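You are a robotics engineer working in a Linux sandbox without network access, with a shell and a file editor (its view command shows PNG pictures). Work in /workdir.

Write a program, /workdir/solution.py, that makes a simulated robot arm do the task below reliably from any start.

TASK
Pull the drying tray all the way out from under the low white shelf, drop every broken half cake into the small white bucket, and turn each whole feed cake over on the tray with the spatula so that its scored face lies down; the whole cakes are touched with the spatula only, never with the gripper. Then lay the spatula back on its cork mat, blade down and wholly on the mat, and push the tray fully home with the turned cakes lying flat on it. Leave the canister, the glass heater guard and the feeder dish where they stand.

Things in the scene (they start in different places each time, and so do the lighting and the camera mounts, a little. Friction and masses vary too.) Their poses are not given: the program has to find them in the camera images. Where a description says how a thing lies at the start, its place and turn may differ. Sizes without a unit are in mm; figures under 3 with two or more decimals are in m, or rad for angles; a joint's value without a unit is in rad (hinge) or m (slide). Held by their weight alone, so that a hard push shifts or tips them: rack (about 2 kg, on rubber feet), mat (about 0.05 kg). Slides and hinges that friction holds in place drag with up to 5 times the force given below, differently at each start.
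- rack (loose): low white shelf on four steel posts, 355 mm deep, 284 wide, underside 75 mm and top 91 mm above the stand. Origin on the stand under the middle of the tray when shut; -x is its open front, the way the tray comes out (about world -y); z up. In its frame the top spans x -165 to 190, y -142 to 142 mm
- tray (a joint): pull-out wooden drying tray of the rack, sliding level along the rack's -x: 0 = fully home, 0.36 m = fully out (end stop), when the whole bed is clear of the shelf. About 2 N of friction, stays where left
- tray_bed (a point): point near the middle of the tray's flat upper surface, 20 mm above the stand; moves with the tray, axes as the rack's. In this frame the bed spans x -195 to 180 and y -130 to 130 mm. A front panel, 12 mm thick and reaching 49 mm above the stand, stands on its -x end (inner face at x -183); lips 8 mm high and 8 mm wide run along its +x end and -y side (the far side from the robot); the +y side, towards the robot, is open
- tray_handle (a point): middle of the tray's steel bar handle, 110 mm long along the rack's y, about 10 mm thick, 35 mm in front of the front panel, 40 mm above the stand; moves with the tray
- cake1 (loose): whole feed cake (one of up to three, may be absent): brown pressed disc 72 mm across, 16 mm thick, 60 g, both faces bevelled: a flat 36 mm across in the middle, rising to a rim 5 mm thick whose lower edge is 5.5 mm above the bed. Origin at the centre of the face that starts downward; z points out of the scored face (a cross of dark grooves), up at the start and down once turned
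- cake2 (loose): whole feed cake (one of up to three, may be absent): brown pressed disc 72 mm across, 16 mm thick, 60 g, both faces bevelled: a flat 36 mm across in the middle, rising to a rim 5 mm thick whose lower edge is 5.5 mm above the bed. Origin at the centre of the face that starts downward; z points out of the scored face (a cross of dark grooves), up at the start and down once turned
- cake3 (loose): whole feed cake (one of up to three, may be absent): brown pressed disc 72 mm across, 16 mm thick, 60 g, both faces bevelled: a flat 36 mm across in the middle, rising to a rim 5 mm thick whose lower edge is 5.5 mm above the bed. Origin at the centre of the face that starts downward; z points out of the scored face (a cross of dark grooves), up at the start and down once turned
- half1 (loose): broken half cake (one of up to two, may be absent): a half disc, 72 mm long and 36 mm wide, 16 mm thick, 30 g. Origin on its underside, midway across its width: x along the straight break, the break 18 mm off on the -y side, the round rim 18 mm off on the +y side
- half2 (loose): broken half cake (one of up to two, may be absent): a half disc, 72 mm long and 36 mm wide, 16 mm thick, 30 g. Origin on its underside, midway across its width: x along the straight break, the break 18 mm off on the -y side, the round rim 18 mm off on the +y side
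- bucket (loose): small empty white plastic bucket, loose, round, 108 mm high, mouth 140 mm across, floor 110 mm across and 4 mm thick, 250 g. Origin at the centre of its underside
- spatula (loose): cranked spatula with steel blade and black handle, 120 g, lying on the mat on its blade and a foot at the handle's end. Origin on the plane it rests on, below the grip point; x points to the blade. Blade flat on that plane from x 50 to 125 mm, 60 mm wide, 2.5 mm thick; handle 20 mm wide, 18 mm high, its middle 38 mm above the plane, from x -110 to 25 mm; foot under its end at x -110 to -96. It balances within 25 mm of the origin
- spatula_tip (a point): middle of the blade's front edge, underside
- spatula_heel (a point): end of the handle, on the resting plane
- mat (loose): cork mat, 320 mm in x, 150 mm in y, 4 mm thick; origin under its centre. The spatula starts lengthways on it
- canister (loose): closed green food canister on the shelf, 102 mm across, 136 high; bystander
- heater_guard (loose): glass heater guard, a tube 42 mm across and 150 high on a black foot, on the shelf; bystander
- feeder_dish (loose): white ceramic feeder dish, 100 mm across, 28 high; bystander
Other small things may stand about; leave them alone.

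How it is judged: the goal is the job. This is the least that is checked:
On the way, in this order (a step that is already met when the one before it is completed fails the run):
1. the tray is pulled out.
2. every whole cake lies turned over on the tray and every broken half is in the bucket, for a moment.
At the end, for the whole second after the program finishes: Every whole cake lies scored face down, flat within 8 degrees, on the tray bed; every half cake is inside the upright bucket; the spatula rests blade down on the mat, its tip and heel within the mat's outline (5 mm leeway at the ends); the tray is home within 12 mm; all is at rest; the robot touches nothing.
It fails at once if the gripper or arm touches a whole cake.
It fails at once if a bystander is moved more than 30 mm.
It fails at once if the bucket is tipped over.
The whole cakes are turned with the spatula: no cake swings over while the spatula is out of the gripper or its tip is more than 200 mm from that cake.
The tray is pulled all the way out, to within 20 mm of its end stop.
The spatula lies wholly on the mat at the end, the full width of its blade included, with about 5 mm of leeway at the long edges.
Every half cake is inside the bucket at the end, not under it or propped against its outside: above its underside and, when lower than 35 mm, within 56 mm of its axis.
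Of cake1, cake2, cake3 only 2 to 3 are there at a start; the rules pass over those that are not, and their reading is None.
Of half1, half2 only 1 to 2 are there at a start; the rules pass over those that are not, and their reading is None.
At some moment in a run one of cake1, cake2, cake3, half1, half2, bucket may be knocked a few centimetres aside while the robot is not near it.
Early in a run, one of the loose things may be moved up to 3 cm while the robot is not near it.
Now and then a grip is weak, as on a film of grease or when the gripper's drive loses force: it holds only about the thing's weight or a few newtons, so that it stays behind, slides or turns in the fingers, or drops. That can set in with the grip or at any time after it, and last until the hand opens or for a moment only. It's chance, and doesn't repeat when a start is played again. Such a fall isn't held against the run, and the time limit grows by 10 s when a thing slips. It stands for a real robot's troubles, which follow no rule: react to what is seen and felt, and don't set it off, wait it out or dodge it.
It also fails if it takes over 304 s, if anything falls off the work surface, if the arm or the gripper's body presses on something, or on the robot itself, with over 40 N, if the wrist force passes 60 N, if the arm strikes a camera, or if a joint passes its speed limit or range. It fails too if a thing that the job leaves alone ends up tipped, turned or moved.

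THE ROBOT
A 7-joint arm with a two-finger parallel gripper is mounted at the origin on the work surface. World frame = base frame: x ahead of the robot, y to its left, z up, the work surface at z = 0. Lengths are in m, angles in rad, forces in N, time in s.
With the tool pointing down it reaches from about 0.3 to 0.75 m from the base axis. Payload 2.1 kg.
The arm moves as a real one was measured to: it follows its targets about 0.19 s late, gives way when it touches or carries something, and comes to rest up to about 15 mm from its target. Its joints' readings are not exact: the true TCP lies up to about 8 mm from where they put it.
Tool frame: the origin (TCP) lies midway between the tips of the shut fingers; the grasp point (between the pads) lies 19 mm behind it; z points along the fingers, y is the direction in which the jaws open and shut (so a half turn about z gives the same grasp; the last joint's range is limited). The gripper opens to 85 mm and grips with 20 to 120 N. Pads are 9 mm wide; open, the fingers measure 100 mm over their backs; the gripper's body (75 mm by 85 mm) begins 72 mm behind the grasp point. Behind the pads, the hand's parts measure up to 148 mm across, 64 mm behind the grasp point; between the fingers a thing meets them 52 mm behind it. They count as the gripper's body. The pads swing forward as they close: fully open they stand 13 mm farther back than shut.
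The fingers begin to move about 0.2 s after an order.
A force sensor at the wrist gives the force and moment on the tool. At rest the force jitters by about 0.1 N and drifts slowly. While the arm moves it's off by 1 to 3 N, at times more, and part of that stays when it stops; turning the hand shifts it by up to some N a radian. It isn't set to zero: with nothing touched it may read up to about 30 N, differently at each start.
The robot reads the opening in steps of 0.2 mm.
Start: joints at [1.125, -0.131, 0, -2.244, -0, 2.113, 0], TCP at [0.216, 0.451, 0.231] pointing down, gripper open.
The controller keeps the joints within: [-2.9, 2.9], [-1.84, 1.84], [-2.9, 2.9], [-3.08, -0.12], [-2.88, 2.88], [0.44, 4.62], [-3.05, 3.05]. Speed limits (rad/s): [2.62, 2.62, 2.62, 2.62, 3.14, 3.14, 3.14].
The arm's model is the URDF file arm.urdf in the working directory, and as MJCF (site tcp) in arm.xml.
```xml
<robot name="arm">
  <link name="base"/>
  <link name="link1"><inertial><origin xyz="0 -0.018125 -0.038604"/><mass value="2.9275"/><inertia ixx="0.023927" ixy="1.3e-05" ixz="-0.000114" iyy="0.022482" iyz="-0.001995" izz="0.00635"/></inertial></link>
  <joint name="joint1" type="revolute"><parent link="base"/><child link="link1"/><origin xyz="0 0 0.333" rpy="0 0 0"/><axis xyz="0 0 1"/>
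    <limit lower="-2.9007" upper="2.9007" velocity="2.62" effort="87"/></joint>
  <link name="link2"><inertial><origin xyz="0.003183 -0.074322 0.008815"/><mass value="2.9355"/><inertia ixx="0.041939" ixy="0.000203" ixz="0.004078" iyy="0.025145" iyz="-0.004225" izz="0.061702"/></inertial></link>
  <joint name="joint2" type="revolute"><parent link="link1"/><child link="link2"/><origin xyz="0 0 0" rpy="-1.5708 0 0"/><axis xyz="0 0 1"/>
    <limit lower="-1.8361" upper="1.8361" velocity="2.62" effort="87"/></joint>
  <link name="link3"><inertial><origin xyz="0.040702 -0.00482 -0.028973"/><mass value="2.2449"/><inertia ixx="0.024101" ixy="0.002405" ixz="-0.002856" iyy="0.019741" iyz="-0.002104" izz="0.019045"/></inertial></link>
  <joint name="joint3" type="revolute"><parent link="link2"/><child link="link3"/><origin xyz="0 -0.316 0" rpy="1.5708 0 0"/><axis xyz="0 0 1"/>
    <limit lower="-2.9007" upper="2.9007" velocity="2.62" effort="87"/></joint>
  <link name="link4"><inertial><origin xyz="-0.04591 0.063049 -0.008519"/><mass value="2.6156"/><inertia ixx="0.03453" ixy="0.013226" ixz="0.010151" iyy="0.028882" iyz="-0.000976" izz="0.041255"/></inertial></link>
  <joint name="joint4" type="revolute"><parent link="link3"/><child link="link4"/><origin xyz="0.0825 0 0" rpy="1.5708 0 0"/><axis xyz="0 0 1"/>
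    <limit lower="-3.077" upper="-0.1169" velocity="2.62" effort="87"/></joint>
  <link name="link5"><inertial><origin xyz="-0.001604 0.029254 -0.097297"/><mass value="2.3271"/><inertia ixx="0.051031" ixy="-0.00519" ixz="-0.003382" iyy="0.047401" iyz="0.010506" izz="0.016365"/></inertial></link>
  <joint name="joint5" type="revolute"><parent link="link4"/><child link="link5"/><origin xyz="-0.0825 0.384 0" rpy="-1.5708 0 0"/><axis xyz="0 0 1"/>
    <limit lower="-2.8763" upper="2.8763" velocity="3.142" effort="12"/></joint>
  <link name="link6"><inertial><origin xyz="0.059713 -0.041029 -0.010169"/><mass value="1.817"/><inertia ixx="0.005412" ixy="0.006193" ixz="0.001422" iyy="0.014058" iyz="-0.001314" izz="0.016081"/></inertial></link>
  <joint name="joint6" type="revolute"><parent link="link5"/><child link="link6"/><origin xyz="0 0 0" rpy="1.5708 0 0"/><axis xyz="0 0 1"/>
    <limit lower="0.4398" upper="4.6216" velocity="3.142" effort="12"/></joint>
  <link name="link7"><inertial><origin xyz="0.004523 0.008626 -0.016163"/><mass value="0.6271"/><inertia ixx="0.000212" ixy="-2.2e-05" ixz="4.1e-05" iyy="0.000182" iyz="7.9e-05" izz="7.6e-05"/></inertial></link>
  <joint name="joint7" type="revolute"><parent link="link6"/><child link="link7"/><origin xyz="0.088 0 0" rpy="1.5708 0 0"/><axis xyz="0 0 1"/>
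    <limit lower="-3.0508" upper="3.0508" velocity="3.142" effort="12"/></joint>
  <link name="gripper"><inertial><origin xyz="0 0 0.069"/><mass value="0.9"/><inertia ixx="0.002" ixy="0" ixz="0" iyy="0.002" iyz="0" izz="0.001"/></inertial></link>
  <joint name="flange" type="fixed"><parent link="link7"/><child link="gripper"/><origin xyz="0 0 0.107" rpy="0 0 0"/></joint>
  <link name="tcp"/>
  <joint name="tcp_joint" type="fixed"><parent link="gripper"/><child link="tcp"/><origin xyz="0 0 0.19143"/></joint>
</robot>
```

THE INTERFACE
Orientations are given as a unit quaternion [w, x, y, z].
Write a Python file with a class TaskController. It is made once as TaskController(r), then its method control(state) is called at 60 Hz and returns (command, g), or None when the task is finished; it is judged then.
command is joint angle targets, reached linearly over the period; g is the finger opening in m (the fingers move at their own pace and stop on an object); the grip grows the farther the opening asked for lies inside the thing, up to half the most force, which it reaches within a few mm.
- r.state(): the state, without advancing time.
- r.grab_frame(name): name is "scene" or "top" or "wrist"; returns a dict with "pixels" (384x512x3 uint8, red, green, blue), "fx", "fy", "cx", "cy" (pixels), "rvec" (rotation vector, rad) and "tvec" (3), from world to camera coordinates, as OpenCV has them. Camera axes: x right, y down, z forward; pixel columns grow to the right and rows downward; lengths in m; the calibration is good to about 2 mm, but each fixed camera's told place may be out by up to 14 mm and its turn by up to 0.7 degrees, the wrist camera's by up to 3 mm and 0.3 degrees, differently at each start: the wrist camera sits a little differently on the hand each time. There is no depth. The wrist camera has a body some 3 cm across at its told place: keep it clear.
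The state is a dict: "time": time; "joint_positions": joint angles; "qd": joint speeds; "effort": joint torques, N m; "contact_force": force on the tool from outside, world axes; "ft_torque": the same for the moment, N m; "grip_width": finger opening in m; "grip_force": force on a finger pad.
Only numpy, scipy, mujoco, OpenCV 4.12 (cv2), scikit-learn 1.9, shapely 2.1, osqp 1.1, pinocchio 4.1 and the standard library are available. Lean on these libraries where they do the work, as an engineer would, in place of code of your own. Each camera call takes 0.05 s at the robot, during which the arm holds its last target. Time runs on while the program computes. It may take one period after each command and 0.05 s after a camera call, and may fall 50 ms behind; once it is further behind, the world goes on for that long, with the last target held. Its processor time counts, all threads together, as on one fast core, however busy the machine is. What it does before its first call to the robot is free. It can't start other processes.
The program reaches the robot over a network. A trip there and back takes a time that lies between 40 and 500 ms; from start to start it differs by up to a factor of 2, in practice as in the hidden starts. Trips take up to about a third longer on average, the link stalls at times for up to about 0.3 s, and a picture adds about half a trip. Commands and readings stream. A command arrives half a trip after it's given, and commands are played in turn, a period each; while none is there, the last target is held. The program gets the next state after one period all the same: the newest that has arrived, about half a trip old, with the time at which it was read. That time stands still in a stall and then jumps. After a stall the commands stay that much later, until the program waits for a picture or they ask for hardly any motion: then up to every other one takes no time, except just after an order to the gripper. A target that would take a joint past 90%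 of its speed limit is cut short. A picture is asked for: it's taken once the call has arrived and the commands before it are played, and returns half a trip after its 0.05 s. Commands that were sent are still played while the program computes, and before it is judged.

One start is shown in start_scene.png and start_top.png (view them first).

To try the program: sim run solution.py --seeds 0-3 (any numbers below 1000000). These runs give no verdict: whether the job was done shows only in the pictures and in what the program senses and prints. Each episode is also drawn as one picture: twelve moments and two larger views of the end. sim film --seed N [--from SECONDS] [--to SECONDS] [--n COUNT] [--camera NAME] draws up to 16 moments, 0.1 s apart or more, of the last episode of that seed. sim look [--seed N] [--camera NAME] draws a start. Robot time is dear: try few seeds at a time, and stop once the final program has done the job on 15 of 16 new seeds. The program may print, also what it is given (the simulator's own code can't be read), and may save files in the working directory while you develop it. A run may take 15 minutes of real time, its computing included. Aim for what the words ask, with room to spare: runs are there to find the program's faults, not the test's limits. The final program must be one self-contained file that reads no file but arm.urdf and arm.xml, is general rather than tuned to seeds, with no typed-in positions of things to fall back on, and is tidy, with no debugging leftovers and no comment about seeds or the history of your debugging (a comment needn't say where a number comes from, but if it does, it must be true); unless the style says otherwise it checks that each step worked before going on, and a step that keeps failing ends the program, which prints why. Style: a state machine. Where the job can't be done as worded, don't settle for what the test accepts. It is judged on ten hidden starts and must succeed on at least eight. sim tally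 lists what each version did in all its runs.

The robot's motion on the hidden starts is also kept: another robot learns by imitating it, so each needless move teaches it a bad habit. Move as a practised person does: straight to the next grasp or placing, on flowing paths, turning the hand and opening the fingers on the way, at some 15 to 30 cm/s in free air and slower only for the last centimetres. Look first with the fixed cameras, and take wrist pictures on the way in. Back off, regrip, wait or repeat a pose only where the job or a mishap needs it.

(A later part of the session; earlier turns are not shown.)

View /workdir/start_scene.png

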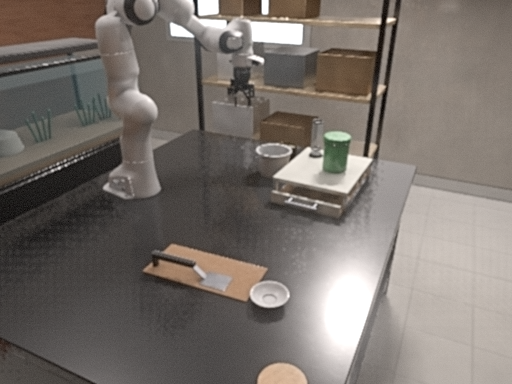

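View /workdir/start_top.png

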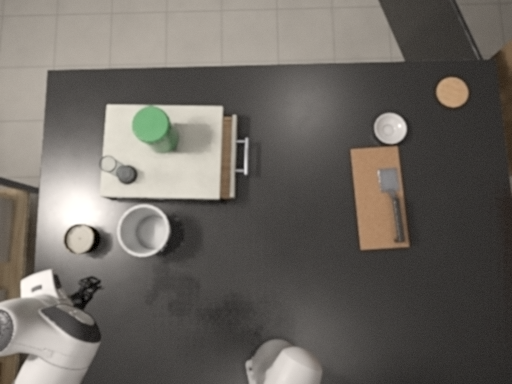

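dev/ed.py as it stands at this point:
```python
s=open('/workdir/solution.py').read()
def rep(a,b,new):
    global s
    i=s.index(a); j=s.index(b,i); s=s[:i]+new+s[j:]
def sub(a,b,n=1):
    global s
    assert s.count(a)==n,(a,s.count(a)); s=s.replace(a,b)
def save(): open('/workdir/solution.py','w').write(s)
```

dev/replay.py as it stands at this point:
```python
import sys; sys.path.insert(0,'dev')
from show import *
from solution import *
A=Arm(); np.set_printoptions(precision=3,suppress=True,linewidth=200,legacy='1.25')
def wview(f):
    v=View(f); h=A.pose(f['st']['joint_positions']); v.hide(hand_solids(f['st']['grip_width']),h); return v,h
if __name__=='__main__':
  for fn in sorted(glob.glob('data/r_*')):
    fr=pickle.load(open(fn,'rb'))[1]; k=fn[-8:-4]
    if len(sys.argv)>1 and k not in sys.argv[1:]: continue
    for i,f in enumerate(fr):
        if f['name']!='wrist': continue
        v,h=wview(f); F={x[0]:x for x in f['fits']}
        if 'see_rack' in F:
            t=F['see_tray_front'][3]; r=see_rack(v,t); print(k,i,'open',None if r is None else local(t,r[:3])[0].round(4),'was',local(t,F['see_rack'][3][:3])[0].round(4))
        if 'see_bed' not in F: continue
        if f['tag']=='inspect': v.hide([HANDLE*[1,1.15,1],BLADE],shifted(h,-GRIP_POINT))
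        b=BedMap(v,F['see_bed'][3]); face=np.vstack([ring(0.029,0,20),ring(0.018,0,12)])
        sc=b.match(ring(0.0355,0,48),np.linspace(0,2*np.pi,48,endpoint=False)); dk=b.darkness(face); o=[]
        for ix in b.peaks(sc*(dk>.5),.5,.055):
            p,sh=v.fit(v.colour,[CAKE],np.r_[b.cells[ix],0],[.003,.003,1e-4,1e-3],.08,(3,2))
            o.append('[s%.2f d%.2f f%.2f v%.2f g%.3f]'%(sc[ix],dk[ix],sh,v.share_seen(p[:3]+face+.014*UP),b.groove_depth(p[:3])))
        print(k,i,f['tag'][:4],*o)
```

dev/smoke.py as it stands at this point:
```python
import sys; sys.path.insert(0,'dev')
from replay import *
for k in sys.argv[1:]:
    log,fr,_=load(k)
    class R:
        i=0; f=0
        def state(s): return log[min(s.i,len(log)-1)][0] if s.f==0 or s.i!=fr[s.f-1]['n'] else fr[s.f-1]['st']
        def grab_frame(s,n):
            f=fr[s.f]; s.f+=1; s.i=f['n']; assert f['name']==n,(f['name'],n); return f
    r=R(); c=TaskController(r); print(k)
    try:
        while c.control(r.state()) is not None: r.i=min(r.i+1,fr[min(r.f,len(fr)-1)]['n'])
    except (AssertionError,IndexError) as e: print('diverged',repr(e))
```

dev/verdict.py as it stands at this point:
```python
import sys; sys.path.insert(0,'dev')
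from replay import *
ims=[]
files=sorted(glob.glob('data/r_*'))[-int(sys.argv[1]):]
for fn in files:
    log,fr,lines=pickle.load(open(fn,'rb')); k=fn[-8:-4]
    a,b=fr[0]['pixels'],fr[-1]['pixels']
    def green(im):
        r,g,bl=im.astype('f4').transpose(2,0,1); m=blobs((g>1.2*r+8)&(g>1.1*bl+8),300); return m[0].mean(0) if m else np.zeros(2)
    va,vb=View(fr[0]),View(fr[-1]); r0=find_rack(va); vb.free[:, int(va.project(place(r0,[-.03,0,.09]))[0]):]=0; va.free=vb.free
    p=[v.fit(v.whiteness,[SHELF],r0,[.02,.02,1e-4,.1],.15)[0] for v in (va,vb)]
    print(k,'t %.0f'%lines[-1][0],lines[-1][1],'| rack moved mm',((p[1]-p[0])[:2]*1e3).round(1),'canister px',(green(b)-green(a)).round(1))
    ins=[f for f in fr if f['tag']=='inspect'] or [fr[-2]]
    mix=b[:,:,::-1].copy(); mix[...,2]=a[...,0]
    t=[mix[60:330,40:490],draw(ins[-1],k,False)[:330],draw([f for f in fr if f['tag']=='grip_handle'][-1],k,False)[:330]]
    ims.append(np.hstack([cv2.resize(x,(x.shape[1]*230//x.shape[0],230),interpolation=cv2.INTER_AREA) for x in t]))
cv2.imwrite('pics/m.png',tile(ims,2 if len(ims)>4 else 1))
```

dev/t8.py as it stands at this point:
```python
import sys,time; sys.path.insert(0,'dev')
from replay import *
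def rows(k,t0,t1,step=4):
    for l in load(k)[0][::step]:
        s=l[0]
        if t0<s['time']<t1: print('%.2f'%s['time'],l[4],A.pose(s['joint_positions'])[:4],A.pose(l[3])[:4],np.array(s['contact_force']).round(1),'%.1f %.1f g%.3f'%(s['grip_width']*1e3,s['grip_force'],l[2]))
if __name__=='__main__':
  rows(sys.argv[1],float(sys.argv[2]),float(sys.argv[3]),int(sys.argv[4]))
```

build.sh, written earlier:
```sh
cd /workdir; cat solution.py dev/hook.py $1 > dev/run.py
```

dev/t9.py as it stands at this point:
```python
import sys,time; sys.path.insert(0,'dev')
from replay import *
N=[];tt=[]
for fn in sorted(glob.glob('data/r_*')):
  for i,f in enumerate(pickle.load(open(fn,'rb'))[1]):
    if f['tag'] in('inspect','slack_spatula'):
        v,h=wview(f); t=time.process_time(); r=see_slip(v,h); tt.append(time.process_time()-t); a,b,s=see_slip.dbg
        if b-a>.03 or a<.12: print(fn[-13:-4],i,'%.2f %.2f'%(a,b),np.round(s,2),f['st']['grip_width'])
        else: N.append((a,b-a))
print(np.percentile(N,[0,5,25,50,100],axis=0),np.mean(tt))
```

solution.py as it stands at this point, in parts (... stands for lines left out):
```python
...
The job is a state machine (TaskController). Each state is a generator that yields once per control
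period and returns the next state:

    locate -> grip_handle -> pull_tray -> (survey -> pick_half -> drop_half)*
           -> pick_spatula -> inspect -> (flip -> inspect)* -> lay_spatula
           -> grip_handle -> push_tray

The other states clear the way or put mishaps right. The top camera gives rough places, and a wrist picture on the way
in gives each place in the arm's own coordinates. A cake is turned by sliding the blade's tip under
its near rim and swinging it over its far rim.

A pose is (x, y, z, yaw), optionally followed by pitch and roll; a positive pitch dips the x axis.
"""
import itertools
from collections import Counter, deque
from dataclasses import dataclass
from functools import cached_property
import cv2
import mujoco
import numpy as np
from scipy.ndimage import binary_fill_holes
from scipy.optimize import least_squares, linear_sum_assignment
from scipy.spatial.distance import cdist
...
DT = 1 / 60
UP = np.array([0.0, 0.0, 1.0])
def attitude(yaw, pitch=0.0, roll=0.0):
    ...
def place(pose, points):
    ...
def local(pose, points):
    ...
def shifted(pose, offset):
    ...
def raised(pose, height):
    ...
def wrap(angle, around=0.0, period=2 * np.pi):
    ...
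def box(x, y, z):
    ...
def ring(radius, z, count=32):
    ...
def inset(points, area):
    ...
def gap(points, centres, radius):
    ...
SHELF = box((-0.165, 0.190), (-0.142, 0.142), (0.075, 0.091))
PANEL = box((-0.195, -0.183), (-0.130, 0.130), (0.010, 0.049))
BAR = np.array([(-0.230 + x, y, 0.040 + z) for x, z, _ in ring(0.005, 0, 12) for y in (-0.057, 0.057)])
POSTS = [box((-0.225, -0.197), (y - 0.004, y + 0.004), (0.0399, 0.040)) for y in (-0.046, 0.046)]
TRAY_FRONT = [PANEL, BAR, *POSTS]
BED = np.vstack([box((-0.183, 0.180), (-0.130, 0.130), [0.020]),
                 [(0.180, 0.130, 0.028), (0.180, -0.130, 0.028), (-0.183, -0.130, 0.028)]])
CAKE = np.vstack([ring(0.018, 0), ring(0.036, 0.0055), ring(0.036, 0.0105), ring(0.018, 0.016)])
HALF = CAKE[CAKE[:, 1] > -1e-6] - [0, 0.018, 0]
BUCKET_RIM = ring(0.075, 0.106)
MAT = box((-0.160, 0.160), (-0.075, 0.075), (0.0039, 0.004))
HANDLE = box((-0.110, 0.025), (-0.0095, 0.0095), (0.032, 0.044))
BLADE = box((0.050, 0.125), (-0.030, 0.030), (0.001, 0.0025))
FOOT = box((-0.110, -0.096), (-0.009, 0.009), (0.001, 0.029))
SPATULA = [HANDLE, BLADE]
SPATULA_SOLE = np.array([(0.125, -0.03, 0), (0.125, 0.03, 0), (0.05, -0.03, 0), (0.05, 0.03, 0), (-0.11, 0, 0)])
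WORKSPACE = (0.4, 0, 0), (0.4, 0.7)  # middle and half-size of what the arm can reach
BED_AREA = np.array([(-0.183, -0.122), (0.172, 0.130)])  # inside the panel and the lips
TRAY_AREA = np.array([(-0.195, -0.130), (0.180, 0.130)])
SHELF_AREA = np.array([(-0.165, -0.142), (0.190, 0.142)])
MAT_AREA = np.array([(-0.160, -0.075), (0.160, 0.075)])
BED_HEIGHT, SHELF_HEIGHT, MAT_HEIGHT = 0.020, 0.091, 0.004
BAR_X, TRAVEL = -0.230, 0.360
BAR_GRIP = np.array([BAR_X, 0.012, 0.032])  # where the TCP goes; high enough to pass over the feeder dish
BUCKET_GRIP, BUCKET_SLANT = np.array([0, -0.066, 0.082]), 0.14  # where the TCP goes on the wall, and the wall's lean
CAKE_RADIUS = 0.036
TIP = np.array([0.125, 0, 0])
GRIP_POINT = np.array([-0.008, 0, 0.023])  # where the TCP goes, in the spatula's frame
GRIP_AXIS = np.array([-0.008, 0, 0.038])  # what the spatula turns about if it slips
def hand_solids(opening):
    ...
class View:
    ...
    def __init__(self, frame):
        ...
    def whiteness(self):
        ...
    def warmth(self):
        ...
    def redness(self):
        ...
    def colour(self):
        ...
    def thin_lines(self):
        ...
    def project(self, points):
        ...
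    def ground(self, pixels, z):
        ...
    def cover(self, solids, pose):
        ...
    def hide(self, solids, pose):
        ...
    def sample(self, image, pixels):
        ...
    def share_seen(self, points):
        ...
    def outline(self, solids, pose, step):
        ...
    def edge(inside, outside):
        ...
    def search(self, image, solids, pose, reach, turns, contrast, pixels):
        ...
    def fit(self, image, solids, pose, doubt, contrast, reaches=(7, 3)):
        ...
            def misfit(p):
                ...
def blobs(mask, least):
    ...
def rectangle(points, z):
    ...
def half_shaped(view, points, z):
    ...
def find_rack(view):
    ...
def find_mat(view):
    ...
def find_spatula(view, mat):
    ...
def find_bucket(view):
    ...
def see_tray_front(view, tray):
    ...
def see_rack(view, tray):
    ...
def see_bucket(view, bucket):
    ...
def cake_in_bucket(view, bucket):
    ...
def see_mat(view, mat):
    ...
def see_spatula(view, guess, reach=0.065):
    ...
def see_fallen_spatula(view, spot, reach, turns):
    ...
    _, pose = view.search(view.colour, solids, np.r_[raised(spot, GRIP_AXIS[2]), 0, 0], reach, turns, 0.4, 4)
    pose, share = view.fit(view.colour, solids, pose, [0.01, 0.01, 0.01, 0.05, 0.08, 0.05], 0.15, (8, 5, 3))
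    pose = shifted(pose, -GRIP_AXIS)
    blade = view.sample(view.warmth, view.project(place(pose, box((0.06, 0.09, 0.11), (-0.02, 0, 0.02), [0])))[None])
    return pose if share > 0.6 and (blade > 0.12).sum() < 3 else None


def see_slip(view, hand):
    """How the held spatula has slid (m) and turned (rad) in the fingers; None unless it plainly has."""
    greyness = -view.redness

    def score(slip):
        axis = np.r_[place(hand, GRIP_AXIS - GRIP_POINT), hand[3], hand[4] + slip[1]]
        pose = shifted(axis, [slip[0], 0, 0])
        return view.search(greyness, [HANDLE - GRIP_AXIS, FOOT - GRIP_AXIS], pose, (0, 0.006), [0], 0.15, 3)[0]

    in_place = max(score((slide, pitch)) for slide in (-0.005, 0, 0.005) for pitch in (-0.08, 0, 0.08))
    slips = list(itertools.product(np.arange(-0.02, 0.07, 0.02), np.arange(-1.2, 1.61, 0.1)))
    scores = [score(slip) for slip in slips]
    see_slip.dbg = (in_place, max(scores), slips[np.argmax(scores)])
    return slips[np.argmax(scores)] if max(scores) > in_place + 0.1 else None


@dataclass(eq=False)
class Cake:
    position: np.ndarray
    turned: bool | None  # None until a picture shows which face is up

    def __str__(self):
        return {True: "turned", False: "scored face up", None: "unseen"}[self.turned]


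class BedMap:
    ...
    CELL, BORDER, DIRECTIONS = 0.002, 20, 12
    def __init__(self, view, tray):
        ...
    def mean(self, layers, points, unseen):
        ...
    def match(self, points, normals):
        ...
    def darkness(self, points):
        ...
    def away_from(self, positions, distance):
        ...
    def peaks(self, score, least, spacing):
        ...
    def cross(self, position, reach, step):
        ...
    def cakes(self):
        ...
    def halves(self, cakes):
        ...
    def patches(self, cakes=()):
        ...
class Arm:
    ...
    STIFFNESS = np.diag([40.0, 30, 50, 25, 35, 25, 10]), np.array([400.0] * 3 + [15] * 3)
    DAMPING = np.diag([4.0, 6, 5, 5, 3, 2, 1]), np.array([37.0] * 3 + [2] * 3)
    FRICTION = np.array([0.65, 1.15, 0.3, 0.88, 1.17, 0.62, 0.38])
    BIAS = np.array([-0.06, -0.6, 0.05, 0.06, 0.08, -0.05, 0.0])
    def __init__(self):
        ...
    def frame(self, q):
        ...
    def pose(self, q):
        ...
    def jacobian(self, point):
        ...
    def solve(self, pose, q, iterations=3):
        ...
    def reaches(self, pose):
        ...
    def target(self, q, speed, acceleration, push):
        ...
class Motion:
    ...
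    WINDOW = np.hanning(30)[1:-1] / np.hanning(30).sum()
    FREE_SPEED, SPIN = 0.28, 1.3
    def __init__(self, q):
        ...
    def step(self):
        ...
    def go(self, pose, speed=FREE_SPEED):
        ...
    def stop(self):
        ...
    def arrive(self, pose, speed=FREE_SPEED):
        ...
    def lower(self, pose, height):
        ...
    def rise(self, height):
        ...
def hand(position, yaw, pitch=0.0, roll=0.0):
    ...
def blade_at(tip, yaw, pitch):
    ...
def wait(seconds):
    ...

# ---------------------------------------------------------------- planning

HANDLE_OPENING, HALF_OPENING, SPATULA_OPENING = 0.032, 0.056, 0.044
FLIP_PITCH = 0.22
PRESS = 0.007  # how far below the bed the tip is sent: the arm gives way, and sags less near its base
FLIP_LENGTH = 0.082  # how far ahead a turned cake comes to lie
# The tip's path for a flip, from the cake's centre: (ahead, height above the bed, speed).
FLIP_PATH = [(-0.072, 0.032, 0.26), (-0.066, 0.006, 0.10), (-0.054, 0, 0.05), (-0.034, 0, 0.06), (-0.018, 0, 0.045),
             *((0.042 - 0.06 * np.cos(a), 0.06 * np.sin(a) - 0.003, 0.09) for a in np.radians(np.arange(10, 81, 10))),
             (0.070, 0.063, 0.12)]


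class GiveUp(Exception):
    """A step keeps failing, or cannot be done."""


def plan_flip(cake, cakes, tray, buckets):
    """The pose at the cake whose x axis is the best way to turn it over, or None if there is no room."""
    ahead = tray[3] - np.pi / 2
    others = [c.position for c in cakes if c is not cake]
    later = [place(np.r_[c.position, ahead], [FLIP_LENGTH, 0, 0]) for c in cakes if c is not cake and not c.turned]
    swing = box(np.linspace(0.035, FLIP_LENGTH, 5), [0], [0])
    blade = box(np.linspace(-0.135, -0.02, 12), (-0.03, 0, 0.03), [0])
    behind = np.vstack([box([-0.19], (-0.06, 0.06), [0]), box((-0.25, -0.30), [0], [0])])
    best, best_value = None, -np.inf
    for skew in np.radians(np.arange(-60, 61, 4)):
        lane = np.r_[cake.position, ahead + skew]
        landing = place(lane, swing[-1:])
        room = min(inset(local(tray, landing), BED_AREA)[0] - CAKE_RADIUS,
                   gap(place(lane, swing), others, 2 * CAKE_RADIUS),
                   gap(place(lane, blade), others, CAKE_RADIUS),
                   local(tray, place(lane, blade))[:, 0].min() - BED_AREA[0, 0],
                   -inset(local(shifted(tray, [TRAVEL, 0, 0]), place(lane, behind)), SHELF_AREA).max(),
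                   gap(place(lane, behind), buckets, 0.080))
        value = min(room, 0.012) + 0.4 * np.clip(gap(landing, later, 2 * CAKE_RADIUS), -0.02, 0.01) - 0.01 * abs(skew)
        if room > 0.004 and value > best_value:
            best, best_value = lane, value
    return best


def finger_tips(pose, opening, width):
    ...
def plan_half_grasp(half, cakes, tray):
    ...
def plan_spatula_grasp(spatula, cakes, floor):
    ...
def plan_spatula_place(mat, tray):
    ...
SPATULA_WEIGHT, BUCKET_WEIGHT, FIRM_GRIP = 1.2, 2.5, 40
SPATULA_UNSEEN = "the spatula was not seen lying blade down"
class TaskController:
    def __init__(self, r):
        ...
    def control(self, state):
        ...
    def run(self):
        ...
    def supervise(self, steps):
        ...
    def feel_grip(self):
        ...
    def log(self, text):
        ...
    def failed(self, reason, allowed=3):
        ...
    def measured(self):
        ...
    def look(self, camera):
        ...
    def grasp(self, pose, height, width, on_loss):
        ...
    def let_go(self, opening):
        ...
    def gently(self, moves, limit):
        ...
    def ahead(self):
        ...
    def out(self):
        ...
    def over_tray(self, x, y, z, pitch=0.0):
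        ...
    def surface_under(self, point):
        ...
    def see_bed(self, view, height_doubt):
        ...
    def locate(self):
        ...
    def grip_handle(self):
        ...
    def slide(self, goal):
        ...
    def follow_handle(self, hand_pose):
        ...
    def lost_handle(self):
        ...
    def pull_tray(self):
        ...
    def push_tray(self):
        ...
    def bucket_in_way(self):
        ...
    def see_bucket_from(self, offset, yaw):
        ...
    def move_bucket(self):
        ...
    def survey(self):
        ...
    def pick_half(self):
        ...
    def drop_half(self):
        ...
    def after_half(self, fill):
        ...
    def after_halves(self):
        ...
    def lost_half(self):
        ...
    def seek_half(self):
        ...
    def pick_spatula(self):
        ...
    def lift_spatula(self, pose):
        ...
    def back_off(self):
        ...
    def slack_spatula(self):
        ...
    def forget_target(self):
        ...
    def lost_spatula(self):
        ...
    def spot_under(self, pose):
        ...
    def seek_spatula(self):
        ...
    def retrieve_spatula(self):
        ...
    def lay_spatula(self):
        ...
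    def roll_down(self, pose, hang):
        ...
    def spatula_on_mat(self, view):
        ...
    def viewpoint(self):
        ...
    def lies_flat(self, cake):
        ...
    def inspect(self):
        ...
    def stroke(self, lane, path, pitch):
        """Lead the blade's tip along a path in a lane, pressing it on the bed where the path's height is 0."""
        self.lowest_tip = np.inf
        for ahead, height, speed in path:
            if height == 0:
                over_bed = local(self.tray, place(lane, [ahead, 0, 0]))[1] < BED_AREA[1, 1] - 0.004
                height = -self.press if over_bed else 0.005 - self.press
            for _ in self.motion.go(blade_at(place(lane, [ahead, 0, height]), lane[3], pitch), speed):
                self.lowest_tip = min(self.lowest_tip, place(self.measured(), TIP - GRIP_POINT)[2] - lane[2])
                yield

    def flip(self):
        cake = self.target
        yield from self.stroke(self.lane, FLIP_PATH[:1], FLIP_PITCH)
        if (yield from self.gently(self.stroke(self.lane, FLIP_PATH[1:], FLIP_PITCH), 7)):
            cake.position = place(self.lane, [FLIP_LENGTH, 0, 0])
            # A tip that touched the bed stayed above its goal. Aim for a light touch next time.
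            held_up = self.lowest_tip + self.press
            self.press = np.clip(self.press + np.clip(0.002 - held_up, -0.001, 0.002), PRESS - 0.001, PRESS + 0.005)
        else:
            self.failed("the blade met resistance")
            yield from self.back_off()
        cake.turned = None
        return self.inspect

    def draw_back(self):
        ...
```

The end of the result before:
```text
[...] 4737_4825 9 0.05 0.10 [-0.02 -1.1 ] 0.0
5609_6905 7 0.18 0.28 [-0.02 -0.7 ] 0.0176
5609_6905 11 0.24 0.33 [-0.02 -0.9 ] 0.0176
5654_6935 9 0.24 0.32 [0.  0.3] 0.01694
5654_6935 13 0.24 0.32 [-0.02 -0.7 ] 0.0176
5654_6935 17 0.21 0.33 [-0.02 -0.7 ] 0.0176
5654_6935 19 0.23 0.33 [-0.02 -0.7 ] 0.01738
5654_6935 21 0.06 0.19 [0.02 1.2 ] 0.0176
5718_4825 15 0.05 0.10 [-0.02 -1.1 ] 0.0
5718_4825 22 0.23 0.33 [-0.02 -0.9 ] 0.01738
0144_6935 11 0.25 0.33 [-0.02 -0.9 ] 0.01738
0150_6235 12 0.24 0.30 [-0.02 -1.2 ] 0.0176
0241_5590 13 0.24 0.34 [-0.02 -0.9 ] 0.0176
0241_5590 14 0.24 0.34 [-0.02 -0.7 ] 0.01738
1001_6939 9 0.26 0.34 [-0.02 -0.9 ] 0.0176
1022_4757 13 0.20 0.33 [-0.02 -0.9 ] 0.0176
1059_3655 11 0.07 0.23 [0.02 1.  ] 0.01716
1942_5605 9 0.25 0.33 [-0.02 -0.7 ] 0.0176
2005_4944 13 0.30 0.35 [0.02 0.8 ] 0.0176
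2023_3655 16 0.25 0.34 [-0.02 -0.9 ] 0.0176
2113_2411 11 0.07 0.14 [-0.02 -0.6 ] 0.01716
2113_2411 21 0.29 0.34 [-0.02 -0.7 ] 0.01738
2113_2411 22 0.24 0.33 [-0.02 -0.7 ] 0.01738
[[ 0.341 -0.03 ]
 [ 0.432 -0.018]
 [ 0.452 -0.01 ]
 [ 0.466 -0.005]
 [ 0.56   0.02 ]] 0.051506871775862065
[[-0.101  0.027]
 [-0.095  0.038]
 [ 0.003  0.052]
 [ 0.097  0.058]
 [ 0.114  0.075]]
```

```bash
cd /workdir && python - <<'E'
import sys; sys.path.insert(0,'dev')
from ed import *
rep("def see_slip","@dataclass",'''def see_slip(view, hand):
    """How the held spatula has slid (m) and turned (rad) in the fingers; None unless it plainly has."""
    def handle_pose(slide, pitch, aside=0.0):
        return shifted(np.r_[place(hand, GRIP_AXIS - GRIP_POINT), hand[3], hand[4] + pitch], [slide, aside, 0])

    handle, foot = HANDLE - GRIP_AXIS, FOOT - GRIP_AXIS
    see_slip.dbg = []
    for aside in (0, 0.002, -0.002, 0.004, -0.004):
        pose, share = view.fit(view.colour, [handle], handle_pose(0, 0, aside), [0.003, 0.003, 1e-4, 0.02, 1e-3], 0.08,
                               (4, 2))
        see_slip.dbg.append(share)
        if share > 0.68 and abs(local(hand, pose[:3])[0]) < 0.010:
            return None
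    slips = itertools.product(np.arange(-0.02, 0.07, 0.01), np.arange(-1.2, 1.61, 0.1))
    slide, pitch = max(slips, key=lambda slip: view.search(view.colour, [handle, foot], handle_pose(*slip),
                                                           (0, 0.005), [0], 0.6, 3)[0])
    return (slide, pitch) if abs(slide) > 0.015 or abs(pitch) > 0.15 else None


''')
save()
E
cat > dev/t9.py <<'E'
import sys,time; sys.path.insert(0,'dev')
from replay import *
N=[];tt=[]
for fn in sorted(glob.glob('data/r_*')):
  for i,f in enumerate(pickle.load(open(fn,'rb'))[1]):
    if f['tag'] in('inspect','slack_spatula'):
        v,h=wview(f); t=time.process_time(); r=see_slip(v,h); tt.append(time.process_time()-t); a=see_slip.dbg
        if len(a)>1: print(fn[-13:-4],i,np.round(a,2),r and np.round(r,2),f['st']['grip_width'],round(tt[-1],2))
print(len(tt),np.mean(tt))
E
python dev/t9.py
```

```text
4044_3283 8 [0.66 0.55 0.94] None 0.0176 0.01
4341_8219 12 [0.63 0.62 0.94] None 0.0176 0.02
4737_4825 9 [0.23 0.27 0.22 0.24 0.31] [0.01 0.9 ] 0.0 0.12
5609_6905 7 [0.46 0.37 0.52 0.23 0.56] [0.01 0.9 ] 0.0176 0.12
5654_6935 9 [0.36 0.23 0.56 0.26 0.61] [0.  0.3] 0.01694 0.12
5654_6935 11 [0.68 0.34 0.9 ] None 0.0176 0.02
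5654_6935 12 [0.53 0.16 0.88] None 0.0176 0.01
5654_6935 21 [0.48 0.47 0.87] None 0.0176 0.02
5718_4825 15 [0.25 0.25 0.28 0.21 0.31] [0.01 0.9 ] 0.0 0.13
0144_6935 8 [0.58 0.08 0.94] None 0.0176 0.02
0144_6935 9 [0.4  0.08 0.87] None 0.01738 0.02
0144_6935 10 [0.68 0.   0.98] None 0.01738 0.02
0149_5934 11 [0. 0. 1.] None 0.0176 0.01
0241_5590 15 [0.46 0.49 1.  ] None 0.01738 0.01
1059_3655 11 [0.2  0.19 0.27 0.32 0.35] [-0.01  1.2 ] 0.01716 0.12
2005_4944 10 [0.53 0.94] None 0.0176 0.01
2023_3655 15 [0.62 0.95] None 0.0176 0.01
2113_2411 9 [0.54 0.96] None 0.0176 0.01
2113_2411 11 [0.53 0.83] None 0.01716 0.01
2113_2411 13 [0.54 0.95] None 0.01782 0.01
2113_2411 15 [0.54 0.92] None 0.0176 0.01
2113_2411 17 [0.54 0.97] None 0.0176 0.01
2113_2411 20 [0.63 0.92] None 0.01738 0.01
2113_2411 24 [0.5  0.96] None 0.01782 0.01
116 0.012128991034482759
```

```bash
cd /workdir && python - <<'E'
import sys; sys.path.insert(0,'dev')
from ed import *
rep("    handle, foot = HANDLE - GRIP_AXIS","    slips = ",'''    handle, foot = HANDLE - GRIP_AXIS, FOOT - GRIP_AXIS
    doubt = [0.003, 0.003, 1e-4, 0.02, 1e-3]
    for aside in (0, 0.002, -0.002, 0.004, -0.004):  # the camera sits a little off its told place
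        pose, share = view.fit(view.colour, [handle], handle_pose(0, 0, aside), doubt, 0.08, (4, 2))
        if share > 0.7 and abs(local(hand, pose[:3])[0]) < 0.010:
            return None
''')
rep("# The tip's path for a flip","class GiveUp",'''# The tip's path from the cake's centre, once it has come down on the bed: (ahead, height above the bed, speed).
FLIP_PATH = [(-0.034, 0, 0.06), (-0.018, 0, 0.045),
             *((0.042 - 0.06 * np.cos(a), 0.06 * np.sin(a) - 0.003, 0.09) for a in np.radians(np.arange(10, 81, 10))),
             (0.070, 0.063, 0.12)]
RUN_UP = 0.046, 0.054  # least and most distance behind the cake's centre at which the tip comes down


''')
sub('''def plan_flip(''','''def foothold(lane, tray):
    """How far inside the bed's open edge the blade's leading corner is when it comes down closest to the cake."""
    return BED_AREA[1, 1] - local(tray, place(lane, box([-RUN_UP[0]], (-0.03, 0.03), [0])))[:, 1].min()


def plan_flip(''')
sub('''        value = min(room, 0.012) + 0.4 * np.clip(gap(landing, later, 2 * CAKE_RADIUS), -0.02, 0.01) - 0.01 * abs(skew)
''','''        value = (min(room, 0.012) + min(foothold(lane, tray), 0.010) - 0.01 * abs(skew)
                 + 0.4 * np.clip(gap(landing, later, 2 * CAKE_RADIUS), -0.02, 0.01))
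''')
rep("            if height == 0:\n","            for _ in self.motion.go(blade_at","")
sub("blade_at(place(lane, [ahead, 0, height]), lane[3], pitch)","blade_at(place(lane, [ahead, 0, height or -self.press]), lane[3], pitch)")
sub('''        yield from self.stroke(self.lane, FLIP_PATH[:1], FLIP_PITCH)
        if (yield from self.gently(self.stroke(self.lane, FLIP_PATH[1:], FLIP_PITCH), 7)):
''','''        # The tip must be over the bed before it is pressed down, or it catches on the open edge.
        start = -np.clip(RUN_UP[0] + foothold(self.lane, self.tray) - 0.014, *RUN_UP)
        yield from self.stroke(self.lane, [(start - 0.016, 0.032, 0.26)], FLIP_PITCH)
        path = [(start - 0.003, 0.010, 0.10), (start, 0, 0.05), *FLIP_PATH]
        if (yield from self.gently(self.stroke(self.lane, path, FLIP_PITCH), 7)):
''')
sub('''The other states clear the way or put mishaps right. The top camera gives rough places, and a wrist picture on the way
in gives each place in the arm's own coordinates. A cake is turned by sliding the blade's tip under
its near rim and swinging it over its far rim.
''','''The other states clear the way or put mishaps right. The top camera gives rough places, and a wrist
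picture on the way in gives each place in the arm's own coordinates. A cake is turned by sliding the
blade's tip under its near rim and swinging it over its far rim.
''')
save()
E
awk 'length>120{print FILENAME": "FNR": "length}' solution.py; python dev/smoke.py 4757 | tail -2
cat > dev/f6.py <<'E'
VERBOSE=False
def FAULT(s,out):
    t,n,c=s._tag,s._n,s._cnt
    if t=='inspect' and c[t]==2 and 20<n<48: return out[0],.0199
    return out
E
sh dev/build.sh dev/f6.py; cp dev/run.py dev/runf6.py; sh dev/build.sh
(sim run dev/run.py --seeds 105,207,216 > /tmp/a.txt 2>&1 &  sim run dev/runf6.py --seeds 226 > /tmp/b.txt 2>&1; wait); cat /tmp/a.txt /tmp/b.txt | grep -vE "drawn|printed"; python dev/verdict.py 4
```

View /workdir/pics/m.png

```text
  54.4 s  the tray stands 1 mm out
  54.4 s  the job is done
seed 105: ran (51.65 s, 0.84 s of it while the program computed)
  peaks (forces smoothed over 0.04 s; joint_speed as a share of its limit): {'wrist_N': 9.38, 'joint_speed': 0.38}
       2.4 s  the bucket is in the way
      17.0 s  on the bed: 2 whole, 1 broken
      30.7 s  cakes: scored face up, scored face up
      35.5 s  cakes: turned, scored face up
      40.4 s  cakes: turned, turned
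      44.2 s  the spatula lies 38 mm inside the mat's edge
      49.9 s  the tray stands 2 mm out
      49.9 s  the job is done
    saved data/r_06082510_2411.pkl
seed 207: ran (45.18 s, 0.86 s of it while the program computed)
  peaks (forces smoothed over 0.04 s; joint_speed as a share of its limit): {'wrist_N': 10.96, 'joint_speed': 0.39}
       9.8 s  on the bed: 2 whole, 1 broken
      24.5 s  cakes: scored face up, scored face up
      29.4 s  cakes: turned, scored face up
      34.5 s  cakes: turned, turned
      37.8 s  the spatula lies 37 mm inside the mat's edge
      43.4 s  the tray stands 1 mm out
      43.4 s  the job is done
    saved data/r_06082459_6883.pkl
seed 216: ran (55.46 s, 0.92 s of it while the program computed)
  peaks (forces smoothed over 0.04 s; joint_speed as a share of its limit): {'wrist_N': 8.38, 'joint_speed': 0.32}
       9.3 s  on the bed: 2 whole, 2 broken
      17.5 s  on the bed: 2 whole, 1 broken
      20.0 s  the grip was lost
      21.1 s  on the bed: 2 whole, 1 broken
      34.4 s  cakes: scored face up, scored face up
      39.4 s  cakes: turned, scored face up
      44.3 s  cakes: turned, turned
      48.0 s  the spatula lies 40 mm inside the mat's edge
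      53.7 s  the tray stands 1 mm out
      53.7 s  the job is done
    saved data/r_06082531_8796.pkl
3 run
seed 226: ran (98.54 s, 2.05 s of it while the program computed)
  peaks (forces smoothed over 0.04 s; joint_speed as a share of its limit): {'wrist_N': 7.94, 'joint_speed': 0.64}
      10.3 s  on the bed: 3 whole, 2 broken
      19.6 s  on the bed: 3 whole, 0 broken
      19.6 s  not all pieces are in sight
      20.6 s  on the bed: 3 whole, 0 broken
      20.6 s  not all pieces are in sight
      27.2 s  cakes: scored face up, scored face up, scored face up
      27.2 s  a half is left on the tray
      32.3 s  on the bed: 3 whole, 0 broken
      37.2 s  the grip has gone slack
      46.7 s  cakes: scored face up, scored face up, scored face up
      51.6 s  cakes: turned, scored face up, scored face up
      56.6 s  cakes: turned, turned, scored face up
      61.5 s  cakes: turned, turned, turned
      61.5 s  a half is left on the tray
      66.0 s  on the bed: 3 whole, 1 broken
      78.6 s  the grip has gone slack
      87.2 s  cakes: turned, turned, turned
      91.0 s  the spatula lies 42 mm inside the mat's edge
      96.7 s  the tray stands 1 mm out
      96.7 s  the job is done
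    saved data/r_06082618_5697.pkl
1 run
6883 t 43 the job is done | rack moved mm [-0.2 -0.7] canister px [0.8 1.1]
2411 t 50 the job is done | rack moved mm [-0.2  0.1] canister px [-0.2  0.1]
8796 t 54 the job is done | rack moved mm [ 0.1 -0.2] canister px [-1.6 -0.9]
5697 t 97 the job is done | rack moved mm [-0.4  0.1] canister px [0. 0.]
```

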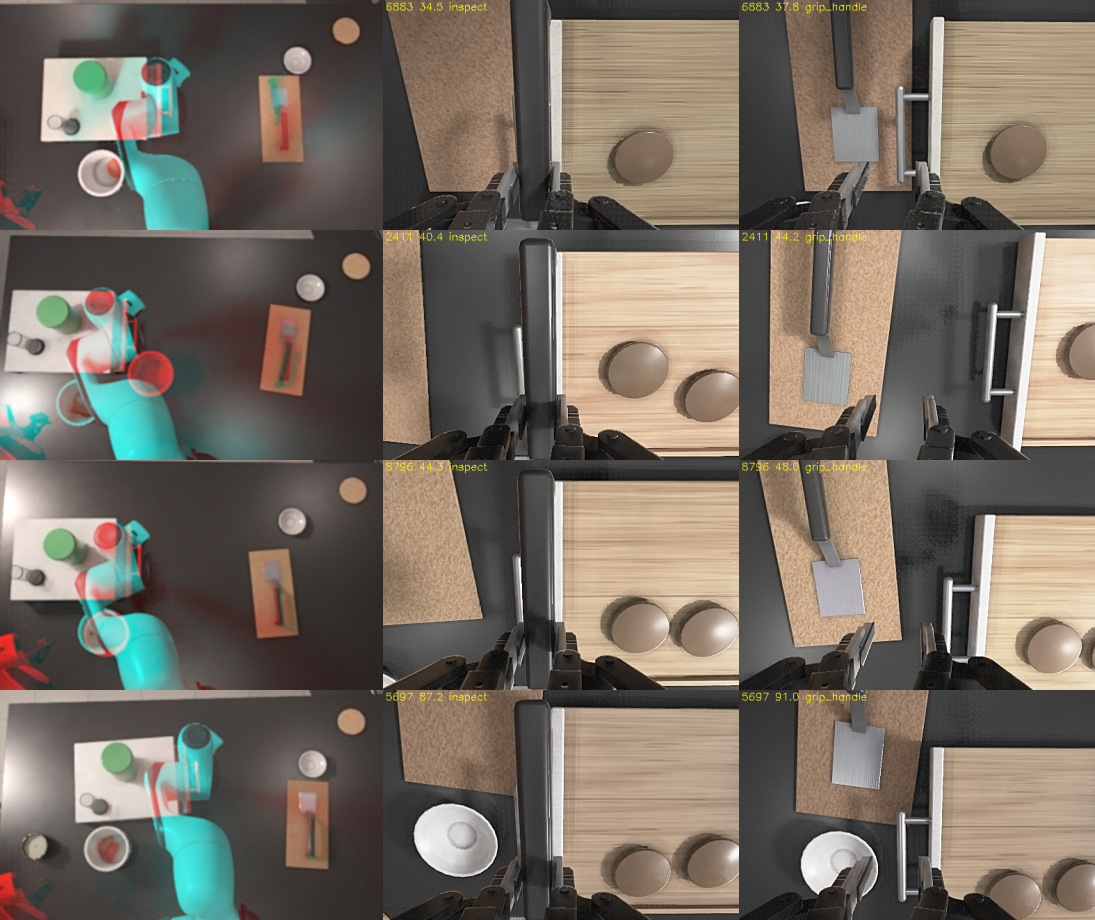

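```bash
cd /workdir && python - <<'E'
import sys; sys.path.insert(0,'dev')
from replay import *
log,fr,lines=load('5697'); ims=[draw(f,i) for i,f in enumerate(fr) if f['tag']=='survey']
for i,f in enumerate(fr):
    if f['tag']!='survey': continue
    v,h=wview(f); Fi={x[0]:x for x in f['fits']}; b=BedMap(v,Fi['see_bed'][3]); cakes=b.cakes()
    arc, flat = np.linspace(0.15, np.pi - 0.15, 14), np.linspace(-0.031, 0.031, 10)
    points = np.r_[np.c_[0.0355 * np.cos(arc), 0.0355 * np.sin(arc) - 0.018, 0 * arc], box(flat, [-0.0185], [0])]
    normals = np.r_[arc, np.full(len(flat), np.pi / 2)]
    yaws = np.linspace(0, 2 * np.pi, 36, endpoint=False)
    sc = np.array([b.match(points @ attitude(yaw).T, normals + yaw) for yaw in yaws]).max(0)*b.away_from([c.position for c in cakes], 0.040)
    d=b.darkness(ring(.011,0,12))
    print(i,[(local(b.tray,b.cells[ix])[:2],sc[ix].round(2),d[ix].round(2)) for ix in b.peaks(sc,.65,.035)],[(len(p),rectangle(p,0)[1:]) for p in b.patches(cakes)])
    if len(ims)<6: ims.append(cv2.resize(np.repeat((np.hstack([b.dark,np.max(b.edges,0)])*255).astype('u1')[...,None],3,2),(512,384))) if i>3 else 0
cv2.imwrite('pics/m.png',tile(ims,3))
E
python dev/t8.py 8796 19.2 20.1 3; sim tally | tail -4
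```

View /workdir/pics/m.png

```text
3 [(array([ 0.049, -0.056]), 0.88, 0.58), (array([-0.051, -0.056]), 0.81, 1.0)] [(644, (0.06600003689527512, 0.052000004798173904))]
6 [(array([-0.049, -0.056]), 0.79, 1.0)] []
7 [(array([-0.049, -0.056]), 0.8, 1.0)] []
10 [(array([-0.031, -0.03 ]), 0.75, 1.0)] []
18 [(array([-0.037, -0.022]), 0.8, 1.0)] [(706, (0.06925485283136368, 0.05936127528548241))]
19.23 drop_half [ 0.607  0.13   0.024 -0.058] [ 0.609  0.133  0.024 -0.062] [-3.7 14.1  3.6] 46.4 0.0 g0.000
19.27 drop_half [ 0.607  0.13   0.024 -0.058] [ 0.609  0.133  0.024 -0.062] [-3.7 14.2  3.9] 40.0 0.2 g0.000
19.31 drop_half [ 0.607  0.13   0.024 -0.058] [ 0.609  0.133  0.025 -0.062] [-5.4 11.2 10.8] 35.2 10.7 g0.000
19.36 drop_half [ 0.607  0.13   0.024 -0.059] [ 0.609  0.133  0.027 -0.062] [-3.3 13.8  3.7] 32.3 59.5 g0.000
19.43 drop_half [ 0.608  0.13   0.024 -0.059] [ 0.609  0.133  0.031 -0.062] [-4.8 14.   5.6] 32.3 59.9 g0.000
19.48 drop_half [ 0.608  0.13   0.024 -0.059] [ 0.609  0.133  0.037 -0.062] [-5.  14.   6.1] 32.3 60.1 g0.000
19.50 drop_half [ 0.608  0.13   0.024 -0.059] [ 0.609  0.133  0.045 -0.062] [-4.8 14.   5.4] 32.3 59.9 g0.000
19.54 drop_half [ 0.608  0.13   0.024 -0.059] [ 0.608  0.133  0.053 -0.062] [-4.4 14.1  5. ] 32.3 59.0 g0.000
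19.62 drop_half [ 0.608  0.13   0.024 -0.059] [ 0.606  0.134  0.062 -0.062] [-3.8 13.7  2.9] 35.0 12.1 g0.000
19.68 drop_half [ 0.608  0.13   0.026 -0.059] [ 0.603  0.136  0.071 -0.062] [-3.9 14.1  2.4] 35.9 1.4 g0.000
19.73 drop_half [ 0.608  0.13   0.029 -0.059] [ 0.597  0.139  0.08  -0.062] [-4.  13.7  2. ] 35.9 0.8 g0.000
19.77 drop_half [ 0.608  0.13   0.033 -0.059] [ 0.59   0.143  0.089 -0.062] [-3.6 13.6  1.7] 35.9 0.4 g0.000
19.83 drop_half [ 0.608  0.13   0.042 -0.059] [ 0.581  0.148  0.097 -0.062] [-3.5 14.5  1.4] 28.2 0.0 g0.000
19.84 drop_half [ 0.608  0.13   0.044 -0.059] [ 0.571  0.154  0.105 -0.062] [-3.3 14.2  1.2] 26.0 0.0 g0.000
19.91 drop_half [ 0.607  0.131  0.056 -0.058] [ 0.562  0.159  0.114 -0.062] [-3.3 13.2  2.5] 9.9 0.0 g0.000
19.98 survey [ 0.604  0.133  0.07  -0.058] [ 0.552  0.165  0.122 -0.062] [-2.3 13.9  3.8] 0.2 0.0 g0.056
20.02 survey [ 0.601  0.135  0.076 -0.058] [ 0.542  0.17   0.13  -0.061] [-2.2 13.2  3.6] 0.0 0.0 g0.056
20.08 survey [ 0.593  0.141  0.088 -0.058] [ 0.534  0.174  0.138 -0.061] [-1.3 14.   3.1] 0.0 0.0 g0.056
version 20, dev/runf6.py: 1 runs, on seeds 101; peak wrist force 11 N, highest fall 72 mm, largest shift of a thing to be left alone 0 mm
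version 21, dev/run.py: 3 runs, on seeds 105,207,216; peak wrist force 11 N, highest fall 85 mm, largest shift of a thing to be left alone 1 mm
version 22, dev/runf6.py: 1 runs, on seeds 226; peak wrist force 8 N, highest fall 81 mm, largest shift of a thing to be left alone 0 mm
The program as it stands hasn't run.
```

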